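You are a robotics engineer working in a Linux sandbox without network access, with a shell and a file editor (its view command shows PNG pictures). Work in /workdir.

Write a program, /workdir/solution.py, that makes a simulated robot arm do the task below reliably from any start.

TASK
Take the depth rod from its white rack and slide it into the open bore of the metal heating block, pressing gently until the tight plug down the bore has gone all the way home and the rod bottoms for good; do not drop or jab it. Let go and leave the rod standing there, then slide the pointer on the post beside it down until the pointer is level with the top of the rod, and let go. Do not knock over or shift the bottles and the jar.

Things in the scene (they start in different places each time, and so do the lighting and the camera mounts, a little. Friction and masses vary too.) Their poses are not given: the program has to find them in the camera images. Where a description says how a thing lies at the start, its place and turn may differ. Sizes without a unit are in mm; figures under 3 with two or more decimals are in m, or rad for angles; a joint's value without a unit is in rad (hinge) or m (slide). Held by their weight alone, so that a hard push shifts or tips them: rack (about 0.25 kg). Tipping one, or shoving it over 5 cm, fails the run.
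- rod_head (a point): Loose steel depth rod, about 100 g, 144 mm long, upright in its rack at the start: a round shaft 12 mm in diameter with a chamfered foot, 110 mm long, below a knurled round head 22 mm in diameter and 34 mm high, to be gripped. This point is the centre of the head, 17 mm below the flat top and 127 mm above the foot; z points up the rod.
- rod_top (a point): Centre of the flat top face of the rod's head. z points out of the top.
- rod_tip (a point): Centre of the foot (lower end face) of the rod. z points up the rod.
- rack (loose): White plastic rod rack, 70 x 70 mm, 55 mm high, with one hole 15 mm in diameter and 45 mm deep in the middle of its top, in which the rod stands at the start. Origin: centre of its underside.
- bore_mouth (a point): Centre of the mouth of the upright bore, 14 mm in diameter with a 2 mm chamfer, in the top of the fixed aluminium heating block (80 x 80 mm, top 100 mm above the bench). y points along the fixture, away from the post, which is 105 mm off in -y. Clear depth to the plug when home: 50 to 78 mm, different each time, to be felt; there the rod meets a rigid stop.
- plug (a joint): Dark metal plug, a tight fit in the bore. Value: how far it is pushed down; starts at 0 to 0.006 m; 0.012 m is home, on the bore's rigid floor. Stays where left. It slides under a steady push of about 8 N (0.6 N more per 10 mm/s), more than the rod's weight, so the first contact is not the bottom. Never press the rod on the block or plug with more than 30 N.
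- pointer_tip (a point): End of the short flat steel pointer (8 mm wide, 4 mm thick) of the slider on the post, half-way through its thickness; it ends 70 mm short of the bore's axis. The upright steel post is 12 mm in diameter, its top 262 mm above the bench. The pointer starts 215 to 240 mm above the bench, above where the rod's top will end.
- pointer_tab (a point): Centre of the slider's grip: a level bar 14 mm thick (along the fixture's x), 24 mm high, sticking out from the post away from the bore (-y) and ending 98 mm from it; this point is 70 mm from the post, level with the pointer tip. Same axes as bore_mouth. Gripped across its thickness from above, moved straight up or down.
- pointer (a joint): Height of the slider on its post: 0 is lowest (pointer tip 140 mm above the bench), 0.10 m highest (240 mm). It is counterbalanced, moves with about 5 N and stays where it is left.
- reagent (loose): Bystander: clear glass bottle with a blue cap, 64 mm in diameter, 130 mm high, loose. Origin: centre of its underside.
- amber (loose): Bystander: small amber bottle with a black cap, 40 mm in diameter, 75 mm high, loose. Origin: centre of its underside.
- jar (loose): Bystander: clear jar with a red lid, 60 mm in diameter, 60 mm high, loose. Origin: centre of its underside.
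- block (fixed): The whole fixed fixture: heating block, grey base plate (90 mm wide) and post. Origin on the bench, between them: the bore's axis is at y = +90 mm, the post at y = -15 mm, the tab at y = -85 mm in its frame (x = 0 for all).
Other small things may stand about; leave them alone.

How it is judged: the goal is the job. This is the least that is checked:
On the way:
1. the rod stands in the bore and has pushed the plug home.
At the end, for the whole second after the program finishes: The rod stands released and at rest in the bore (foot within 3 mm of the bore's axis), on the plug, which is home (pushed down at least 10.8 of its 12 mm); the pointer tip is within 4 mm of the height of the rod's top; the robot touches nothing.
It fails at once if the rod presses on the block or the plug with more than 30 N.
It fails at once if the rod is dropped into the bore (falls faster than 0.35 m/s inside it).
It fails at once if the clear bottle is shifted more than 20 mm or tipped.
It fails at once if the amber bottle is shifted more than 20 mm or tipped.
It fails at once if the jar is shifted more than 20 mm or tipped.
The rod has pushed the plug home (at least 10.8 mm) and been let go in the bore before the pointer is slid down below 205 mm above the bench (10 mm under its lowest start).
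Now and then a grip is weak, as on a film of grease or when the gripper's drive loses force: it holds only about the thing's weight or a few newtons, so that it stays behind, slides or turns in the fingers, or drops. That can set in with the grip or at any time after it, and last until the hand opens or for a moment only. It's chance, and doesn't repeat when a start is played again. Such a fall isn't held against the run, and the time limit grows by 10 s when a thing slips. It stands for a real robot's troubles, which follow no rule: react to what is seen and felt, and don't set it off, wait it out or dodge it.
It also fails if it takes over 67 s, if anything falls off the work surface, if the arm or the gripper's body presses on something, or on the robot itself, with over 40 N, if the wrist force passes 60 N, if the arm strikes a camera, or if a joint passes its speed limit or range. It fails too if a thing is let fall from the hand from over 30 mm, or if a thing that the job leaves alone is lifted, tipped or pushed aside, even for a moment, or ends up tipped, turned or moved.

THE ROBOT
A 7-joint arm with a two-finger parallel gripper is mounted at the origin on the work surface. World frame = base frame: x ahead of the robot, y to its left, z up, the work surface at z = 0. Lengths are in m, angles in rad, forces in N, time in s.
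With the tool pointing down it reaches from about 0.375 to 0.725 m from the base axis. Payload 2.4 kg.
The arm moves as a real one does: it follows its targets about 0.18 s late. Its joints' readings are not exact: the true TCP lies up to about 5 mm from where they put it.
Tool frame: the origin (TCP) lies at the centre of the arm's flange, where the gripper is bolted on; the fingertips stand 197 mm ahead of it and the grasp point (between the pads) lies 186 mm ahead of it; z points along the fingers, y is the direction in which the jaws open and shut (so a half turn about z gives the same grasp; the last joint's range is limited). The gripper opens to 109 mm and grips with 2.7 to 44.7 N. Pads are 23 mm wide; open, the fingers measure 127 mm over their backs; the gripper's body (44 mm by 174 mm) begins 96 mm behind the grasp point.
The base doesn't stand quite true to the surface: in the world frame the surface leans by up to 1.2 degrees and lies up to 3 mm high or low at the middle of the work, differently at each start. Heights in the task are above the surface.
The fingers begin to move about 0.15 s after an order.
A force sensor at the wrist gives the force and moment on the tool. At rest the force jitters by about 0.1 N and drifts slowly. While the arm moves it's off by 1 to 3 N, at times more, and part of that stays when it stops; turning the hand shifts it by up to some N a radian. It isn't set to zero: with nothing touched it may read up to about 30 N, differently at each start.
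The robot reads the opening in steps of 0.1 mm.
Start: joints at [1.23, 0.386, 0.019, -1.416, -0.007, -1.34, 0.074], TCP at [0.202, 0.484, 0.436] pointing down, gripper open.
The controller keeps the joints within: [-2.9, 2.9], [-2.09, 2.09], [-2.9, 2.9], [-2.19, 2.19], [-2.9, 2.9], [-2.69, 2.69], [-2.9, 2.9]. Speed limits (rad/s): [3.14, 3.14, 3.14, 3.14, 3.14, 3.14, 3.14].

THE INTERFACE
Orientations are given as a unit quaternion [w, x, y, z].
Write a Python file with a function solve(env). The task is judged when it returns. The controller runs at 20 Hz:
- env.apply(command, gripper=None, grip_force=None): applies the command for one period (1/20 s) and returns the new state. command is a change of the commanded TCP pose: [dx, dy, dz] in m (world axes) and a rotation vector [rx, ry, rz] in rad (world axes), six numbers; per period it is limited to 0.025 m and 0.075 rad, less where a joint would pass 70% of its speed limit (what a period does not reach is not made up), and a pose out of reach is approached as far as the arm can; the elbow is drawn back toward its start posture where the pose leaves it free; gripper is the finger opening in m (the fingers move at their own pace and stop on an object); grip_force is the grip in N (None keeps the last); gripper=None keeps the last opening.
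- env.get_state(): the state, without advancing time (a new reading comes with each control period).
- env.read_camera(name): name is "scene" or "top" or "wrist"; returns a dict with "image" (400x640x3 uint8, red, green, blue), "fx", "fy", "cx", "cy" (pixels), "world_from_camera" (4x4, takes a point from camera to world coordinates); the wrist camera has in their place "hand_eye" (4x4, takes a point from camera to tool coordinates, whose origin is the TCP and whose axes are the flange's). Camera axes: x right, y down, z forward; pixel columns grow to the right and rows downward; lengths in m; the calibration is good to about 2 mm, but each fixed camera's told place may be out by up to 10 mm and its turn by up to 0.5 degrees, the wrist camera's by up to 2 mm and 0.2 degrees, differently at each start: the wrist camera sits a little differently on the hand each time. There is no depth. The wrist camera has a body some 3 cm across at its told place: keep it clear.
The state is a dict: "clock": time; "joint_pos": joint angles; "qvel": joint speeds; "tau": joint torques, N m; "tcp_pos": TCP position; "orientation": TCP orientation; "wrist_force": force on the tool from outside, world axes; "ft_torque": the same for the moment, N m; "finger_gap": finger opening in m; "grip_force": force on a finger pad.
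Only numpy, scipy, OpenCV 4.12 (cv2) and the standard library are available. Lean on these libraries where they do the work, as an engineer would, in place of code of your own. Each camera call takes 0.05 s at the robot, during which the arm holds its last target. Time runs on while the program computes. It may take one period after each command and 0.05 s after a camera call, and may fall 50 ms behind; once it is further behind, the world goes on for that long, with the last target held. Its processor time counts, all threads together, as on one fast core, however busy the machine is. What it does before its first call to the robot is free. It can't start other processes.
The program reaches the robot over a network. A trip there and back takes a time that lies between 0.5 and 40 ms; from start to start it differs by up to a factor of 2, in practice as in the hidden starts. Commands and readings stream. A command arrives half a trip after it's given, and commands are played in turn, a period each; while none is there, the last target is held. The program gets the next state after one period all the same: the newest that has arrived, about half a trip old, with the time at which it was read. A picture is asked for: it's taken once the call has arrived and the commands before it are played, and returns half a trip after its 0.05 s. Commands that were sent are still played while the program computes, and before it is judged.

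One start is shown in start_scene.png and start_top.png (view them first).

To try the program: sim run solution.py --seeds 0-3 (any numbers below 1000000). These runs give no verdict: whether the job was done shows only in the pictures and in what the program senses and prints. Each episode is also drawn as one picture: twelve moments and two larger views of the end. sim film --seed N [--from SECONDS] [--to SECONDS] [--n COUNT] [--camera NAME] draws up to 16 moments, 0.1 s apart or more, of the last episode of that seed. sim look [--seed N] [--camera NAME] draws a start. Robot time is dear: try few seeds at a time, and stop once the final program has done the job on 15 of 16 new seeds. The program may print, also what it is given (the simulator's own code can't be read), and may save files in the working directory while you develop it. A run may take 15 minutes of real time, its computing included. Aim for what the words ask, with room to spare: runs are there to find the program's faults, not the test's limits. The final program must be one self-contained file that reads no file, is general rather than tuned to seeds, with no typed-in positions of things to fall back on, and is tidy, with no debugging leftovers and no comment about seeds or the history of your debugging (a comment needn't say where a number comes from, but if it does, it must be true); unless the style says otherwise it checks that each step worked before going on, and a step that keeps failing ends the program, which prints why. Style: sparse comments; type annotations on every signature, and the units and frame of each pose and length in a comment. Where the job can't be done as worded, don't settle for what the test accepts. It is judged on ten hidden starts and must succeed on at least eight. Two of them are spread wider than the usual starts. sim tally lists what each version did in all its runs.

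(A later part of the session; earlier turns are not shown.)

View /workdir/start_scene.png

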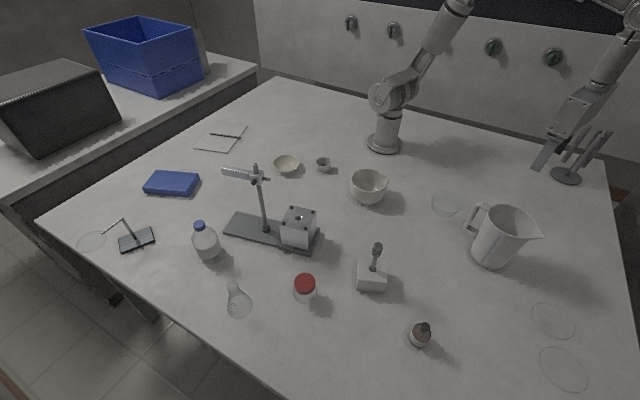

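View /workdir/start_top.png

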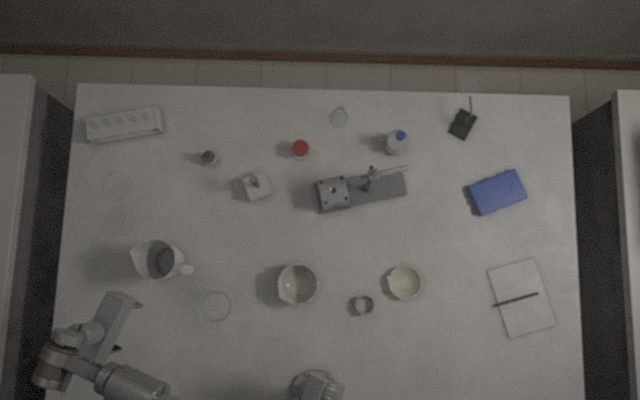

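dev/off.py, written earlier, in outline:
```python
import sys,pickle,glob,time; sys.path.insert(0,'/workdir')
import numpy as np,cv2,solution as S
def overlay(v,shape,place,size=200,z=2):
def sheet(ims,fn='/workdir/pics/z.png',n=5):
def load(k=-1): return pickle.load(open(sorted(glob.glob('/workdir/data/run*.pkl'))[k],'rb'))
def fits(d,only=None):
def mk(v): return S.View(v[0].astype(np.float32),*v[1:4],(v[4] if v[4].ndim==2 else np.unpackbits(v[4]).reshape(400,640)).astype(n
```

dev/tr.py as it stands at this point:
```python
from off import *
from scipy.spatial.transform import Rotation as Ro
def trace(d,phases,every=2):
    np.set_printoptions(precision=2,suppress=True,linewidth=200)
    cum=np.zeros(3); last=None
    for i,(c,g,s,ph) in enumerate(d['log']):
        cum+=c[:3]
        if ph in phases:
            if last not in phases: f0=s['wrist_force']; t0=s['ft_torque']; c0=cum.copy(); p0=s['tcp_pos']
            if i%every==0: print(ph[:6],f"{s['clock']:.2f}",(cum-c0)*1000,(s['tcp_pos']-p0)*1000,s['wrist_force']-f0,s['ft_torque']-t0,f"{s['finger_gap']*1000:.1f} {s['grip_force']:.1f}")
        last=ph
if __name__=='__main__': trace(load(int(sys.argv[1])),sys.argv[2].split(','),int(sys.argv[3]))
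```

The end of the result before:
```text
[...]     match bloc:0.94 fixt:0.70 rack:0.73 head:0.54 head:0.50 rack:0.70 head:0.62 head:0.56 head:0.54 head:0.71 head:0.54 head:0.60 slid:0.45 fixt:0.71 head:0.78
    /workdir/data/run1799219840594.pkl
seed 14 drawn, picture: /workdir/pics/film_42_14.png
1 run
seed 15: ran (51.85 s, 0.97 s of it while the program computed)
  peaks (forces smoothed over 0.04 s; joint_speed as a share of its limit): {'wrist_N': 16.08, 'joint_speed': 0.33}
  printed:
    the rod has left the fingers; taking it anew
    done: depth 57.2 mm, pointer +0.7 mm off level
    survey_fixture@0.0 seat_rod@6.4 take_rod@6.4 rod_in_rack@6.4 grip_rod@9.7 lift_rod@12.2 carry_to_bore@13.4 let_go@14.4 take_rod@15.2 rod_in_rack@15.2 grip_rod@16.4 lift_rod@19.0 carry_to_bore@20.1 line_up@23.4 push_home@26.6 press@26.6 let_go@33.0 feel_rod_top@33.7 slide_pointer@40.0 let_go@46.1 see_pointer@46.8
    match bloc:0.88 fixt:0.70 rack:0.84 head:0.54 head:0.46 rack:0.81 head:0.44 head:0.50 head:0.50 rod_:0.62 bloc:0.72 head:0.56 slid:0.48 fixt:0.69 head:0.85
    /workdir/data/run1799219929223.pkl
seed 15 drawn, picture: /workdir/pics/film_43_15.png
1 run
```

```bash
cd /workdir; wc -l solution.py; grep -c "^\s*$" solution.py; grep -o "def [a-z_]*" solution.py | sort | uniq -d; cd dev; python3 -c "
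from off import *
import tr
d=ld(688418); sheet(fits(d,lambda sh,ph: ph in('grip_rod','rod_in_bore','press','seat_rod')),n=5); d['log']=[l for l in d['log'] if 33<l[2]['clock']<46]; tr.trace(d,['press','let_go'],2)"
```

View /workdir/pics/z.png

```text
1044 solution.py
171
def __init__
grip_rod head_shape 12.9 [-0.0004 -0.0005  0.0221  0.      0.      0.      0.    ] 0.54
press head_shape 23.5 [-0.0004 -0.0004  0.0156 -0.0021  0.0054 -0.      0.    ] 0.46
rod_in_bore head_shape 31.5 [ 0.5938 -0.0833  0.1771 -0.0416 -0.0017 -0.3354  0.    ] 0.74
grip_rod head_shape 34.1 [0.0004 0.0001 0.0225 0.     0.     0.     0.    ] 0.52
rod_in_bore head_shape 39.2 [ 0.5932 -0.0857  0.1725 -0.0173 -0.0121 -0.3354  0.    ] 0.73
grip_rod head_shape 41.9 [-0.     -0.0008  0.0224  0.      0.      0.      0.    ] 0.58
seat_rod head_shape 44.5 [-0.     -0.001   0.0227  0.      0.      0.      0.    ] 0.65
press 34.21 [0. 0. 0.] [ 0. -0. -0.] [-0.25 -0.02  0.03] [ 0.01 -0.   -0.01] 21.8 7.3
press 34.31 [0. 0. 0.] [-0.01 -0.02 -0.  ] [-0.11  0.04 -0.12] [ 0.02 -0.01  0.  ] 21.8 7.3
press 34.41 [ 0.01 -0.01 -1.8 ] [-0.01 -0.03 -0.  ] [0.03 0.25 0.19] [ 0.03  0.   -0.01] 21.8 7.3
press 34.51 [ 0.03 -0.02 -3.6 ] [ 0.04 -0.01 -0.46] [-0.36  0.11  0.53] [ 0.03  0.05 -0.  ] 21.8 7.3
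press 34.61 [ 0.04 -0.03 -5.4 ] [ 0.06 -0.   -1.87] [-0.43  0.12  0.36] [ 0.03  0.05 -0.  ] 21.8 7.3
press 34.71 [ 0.05 -0.04 -7.2 ] [ 0.08 -0.   -3.56] [-0.54  0.75  0.21] [ 0.04  0.07 -0.  ] 21.8 7.3
press 34.89 [ 0.07 -0.04 -9.  ] [ 0.12 -0.05 -6.74] [-0.13  0.26  0.32] [ 0.03  0.04 -0.01] 21.8 7.3
press 34.99 [  0.08  -0.05 -10.8 ] [ 0.15 -0.08 -7.79] [-0.2   0.4   0.26] [0.03 0.05 0.  ] 21.8 7.3
press 35.09 [  0.1   -0.06 -12.6 ] [ 0.16 -0.11 -9.12] [-0.04  0.43  0.57] [ 0.02  0.04 -0.01] 21.8 7.3
press 35.19 [  0.11  -0.07 -14.4 ] [  0.19  -0.13 -10.75] [-0.33  0.56 -0.01] [ 0.02  0.02 -0.01] 21.8 7.3
press 35.29 [  0.12  -0.08 -16.2 ] [  0.21  -0.14 -12.5 ] [0.19 0.26 0.55] [ 0.02  0.02 -0.01] 21.6 7.3
let_go 35.48 [  0.13  -0.08 -17.1 ] [  0.22  -0.14 -15.7 ] [-0.18  0.12  0.08] [ 0.02 -0.01 -0.01] 21.6 7.3
let_go 35.58 [  0.13  -0.08 -17.1 ] [  0.22  -0.15 -16.59] [-0.08  0.47 -0.  ] [ 0.01 -0.    0.  ] 21.6 7.3
let_go 35.67 [  0.13  -0.08 -17.1 ] [  0.45  -0.2  -16.92] [ 0.46  0.34 -0.24] [-0.04 -0.15 -0.01] 26.5 0.0
let_go 35.77 [  0.13  -0.08 -17.1 ] [  0.45  -0.23 -17.02] [ 0.56  0.08 -0.23] [-0.03 -0.13 -0.  ] 39.9 0.0
let_go 35.88 [  0.13  -0.08 -17.1 ] [  0.34  -0.25 -17.05] [ 0.56  0.06 -0.23] [-0.04 -0.13 -0.01] 48.6 0.0
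let_go 35.98 [  0.13  -0.08 -17.1 ] [  0.27  -0.24 -17.06] [ 0.52  0.03 -0.39] [-0.03 -0.14  0.01] 49.9 0.0
let_go 36.08 [  0.13  -0.08 -17.1 ] [  0.24  -0.24 -17.06] [ 0.24 -0.06 -0.22] [-0.03 -0.13  0.  ] 50.0 0.0
press 41.92 [0. 0. 0.] [0. 0. 0.] [0. 0. 0.] [0. 0. 0.] 21.2 40.0
press 42.02 [0. 0. 0.] [-0. -0. -0.] [-0.33  0.12 -0.02] [ 0. -0. -0.] 21.2 40.0
press 42.12 [ 0.01 -0.   -0.9 ] [ 0.   -0.01 -0.  ] [-0.5   0.36 -0.1 ] [0.02 0.06 0.  ] 21.2 40.0
press 42.22 [ 0.02 -0.01 -2.7 ] [ 0.01 -0.03 -0.01] [-0.73  0.46  0.8 ] [0.06 0.19 0.  ] 21.2 40.0
press 42.32 [ 0.03 -0.02 -4.5 ] [-0.01  0.07 -0.11] [-2.13  0.53  6.13] [ 0.12  0.54 -0.01] 21.2 40.0
press 42.42 [-0.01 -0.02 -5.1 ] [-0.03  0.37 -0.98] [-2.57  0.63  7.1 ] [ 0.07  0.65 -0.01] 21.2 40.0
press 42.52 [-0.07 -0.01 -5.7 ] [-0.07  0.33 -2.19] [-2.63  0.36  6.7 ] [ 0.09  0.64 -0.01] 21.2 40.0
press 42.70 [-0.15 -0.01 -6.3 ] [-0.11  0.35 -3.59] [-2.84  0.71  6.43] [ 0.07  0.6  -0.01] 21.2 40.0
press 42.80 [-0.24  0.   -6.9 ] [-0.14  0.35 -4.03] [-2.6   0.48  6.23] [0.08 0.59 0.  ] 21.2 40.0
press 42.90 [-0.31  0.01 -7.5 ] [-0.18  0.36 -4.54] [-2.43  0.53  6.68] [0.09 0.57 0.  ] 21.2 40.0
press 43.00 [-0.39  0.02 -8.1 ] [-0.22  0.37 -5.1 ] [-2.75  0.45  6.47] [ 0.09  0.55 -0.  ] 21.2 40.0
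press 43.10 [-0.47  0.03 -8.7 ] [-0.26  0.38 -5.68] [-2.31  0.49  6.33] [0.09 0.54 0.  ] 21.2 40.0
press 43.28 [-0.52  0.03 -9.3 ] [-0.33  0.4  -6.66] [-2.27  0.16  6.28] [ 0.08  0.49 -0.  ] 21.2 40.0
press 43.38 [-0.57  0.03 -9.9 ] [-0.35  0.4  -7.04] [-2.2   0.05  6.28] [ 0.09  0.49 -0.01] 21.2 40.0
press 43.48 [ -0.62   0.02 -10.51] [-0.38  0.41 -7.41] [-2.35  0.55  7.15] [ 0.11  0.53 -0.  ] 21.2 40.0
press 43.58 [ -0.68   0.03 -11.11] [-0.43  0.46 -7.58] [-2.85  0.3   8.86] [ 0.12  0.62 -0.  ] 21.2 39.9
press 43.68 [ -0.78   0.03 -11.71] [-0.48  0.53 -7.76] [-3.28  0.27 10.36] [ 0.13  0.71 -0.  ] 21.2 39.9
press 43.87 [ -0.93   0.04 -12.1 ] [-0.59  0.63 -8.03] [-3.53  0.5  12.46] [ 0.16  0.84 -0.01] 21.2 39.9
press 43.97 [ -1.09   0.05 -12.42] [-0.63  0.67 -8.15] [-3.79  0.64 13.52] [ 0.17  0.88 -0.01] 21.2 39.9
press 44.07 [ -1.26   0.07 -12.66] [-0.69  0.73 -8.28] [-3.86  0.85 14.8 ] [ 0.17  0.92 -0.  ] 21.2 39.9
press 44.17 [ -1.43   0.1  -12.8 ] [-0.74  0.78 -8.42] [-3.98  0.57 16.13] [ 0.18  0.94 -0.01] 21.2 39.9
press 44.27 [ -1.62   0.12 -12.83] [-0.79  0.84 -8.55] [-4.12  1.02 17.1 ] [ 0.19  0.96 -0.01] 21.2 39.9
let_go 44.83 [0. 0. 0.] [0. 0. 0.] [0. 0. 0.] [0. 0. 0.] 21.2 39.9
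let_go 44.93 [0. 0. 0.] [0.01 0.02 0.05] [ 1.   -0.42 -3.74] [-0.09 -0.28 -0.  ] 21.2 39.9
let_go 45.03 [0. 0. 0.] [ 0.08  0.08 -0.95] [  2.6   -0.38 -17.63] [-0.16 -0.7  -0.  ] 26.2 0.0
let_go 45.13 [0. 0. 0.] [-0.29 -0.57 -0.81] [  2.68  -0.31 -16.25] [-0.18 -0.7  -0.  ] 39.6 0.0
let_go 45.23 [0. 0. 0.] [-0.59 -1.62 -0.82] [  2.32  -1.86 -16.69] [-0.31 -0.69  0.  ] 48.6 0.0
let_go 45.33 [ 0.01 -0.02  0.  ] [-0.5  -0.71 -0.93] [  2.37  -0.53 -17.08] [-0.19 -0.69  0.  ] 49.9 0.0
let_go 45.43 [ 0.01 -0.02  0.  ] [-0.56 -0.79 -0.93] [  2.4   -0.71 -16.91] [-0.19 -0.7   0.01] 50.0 0.0
```

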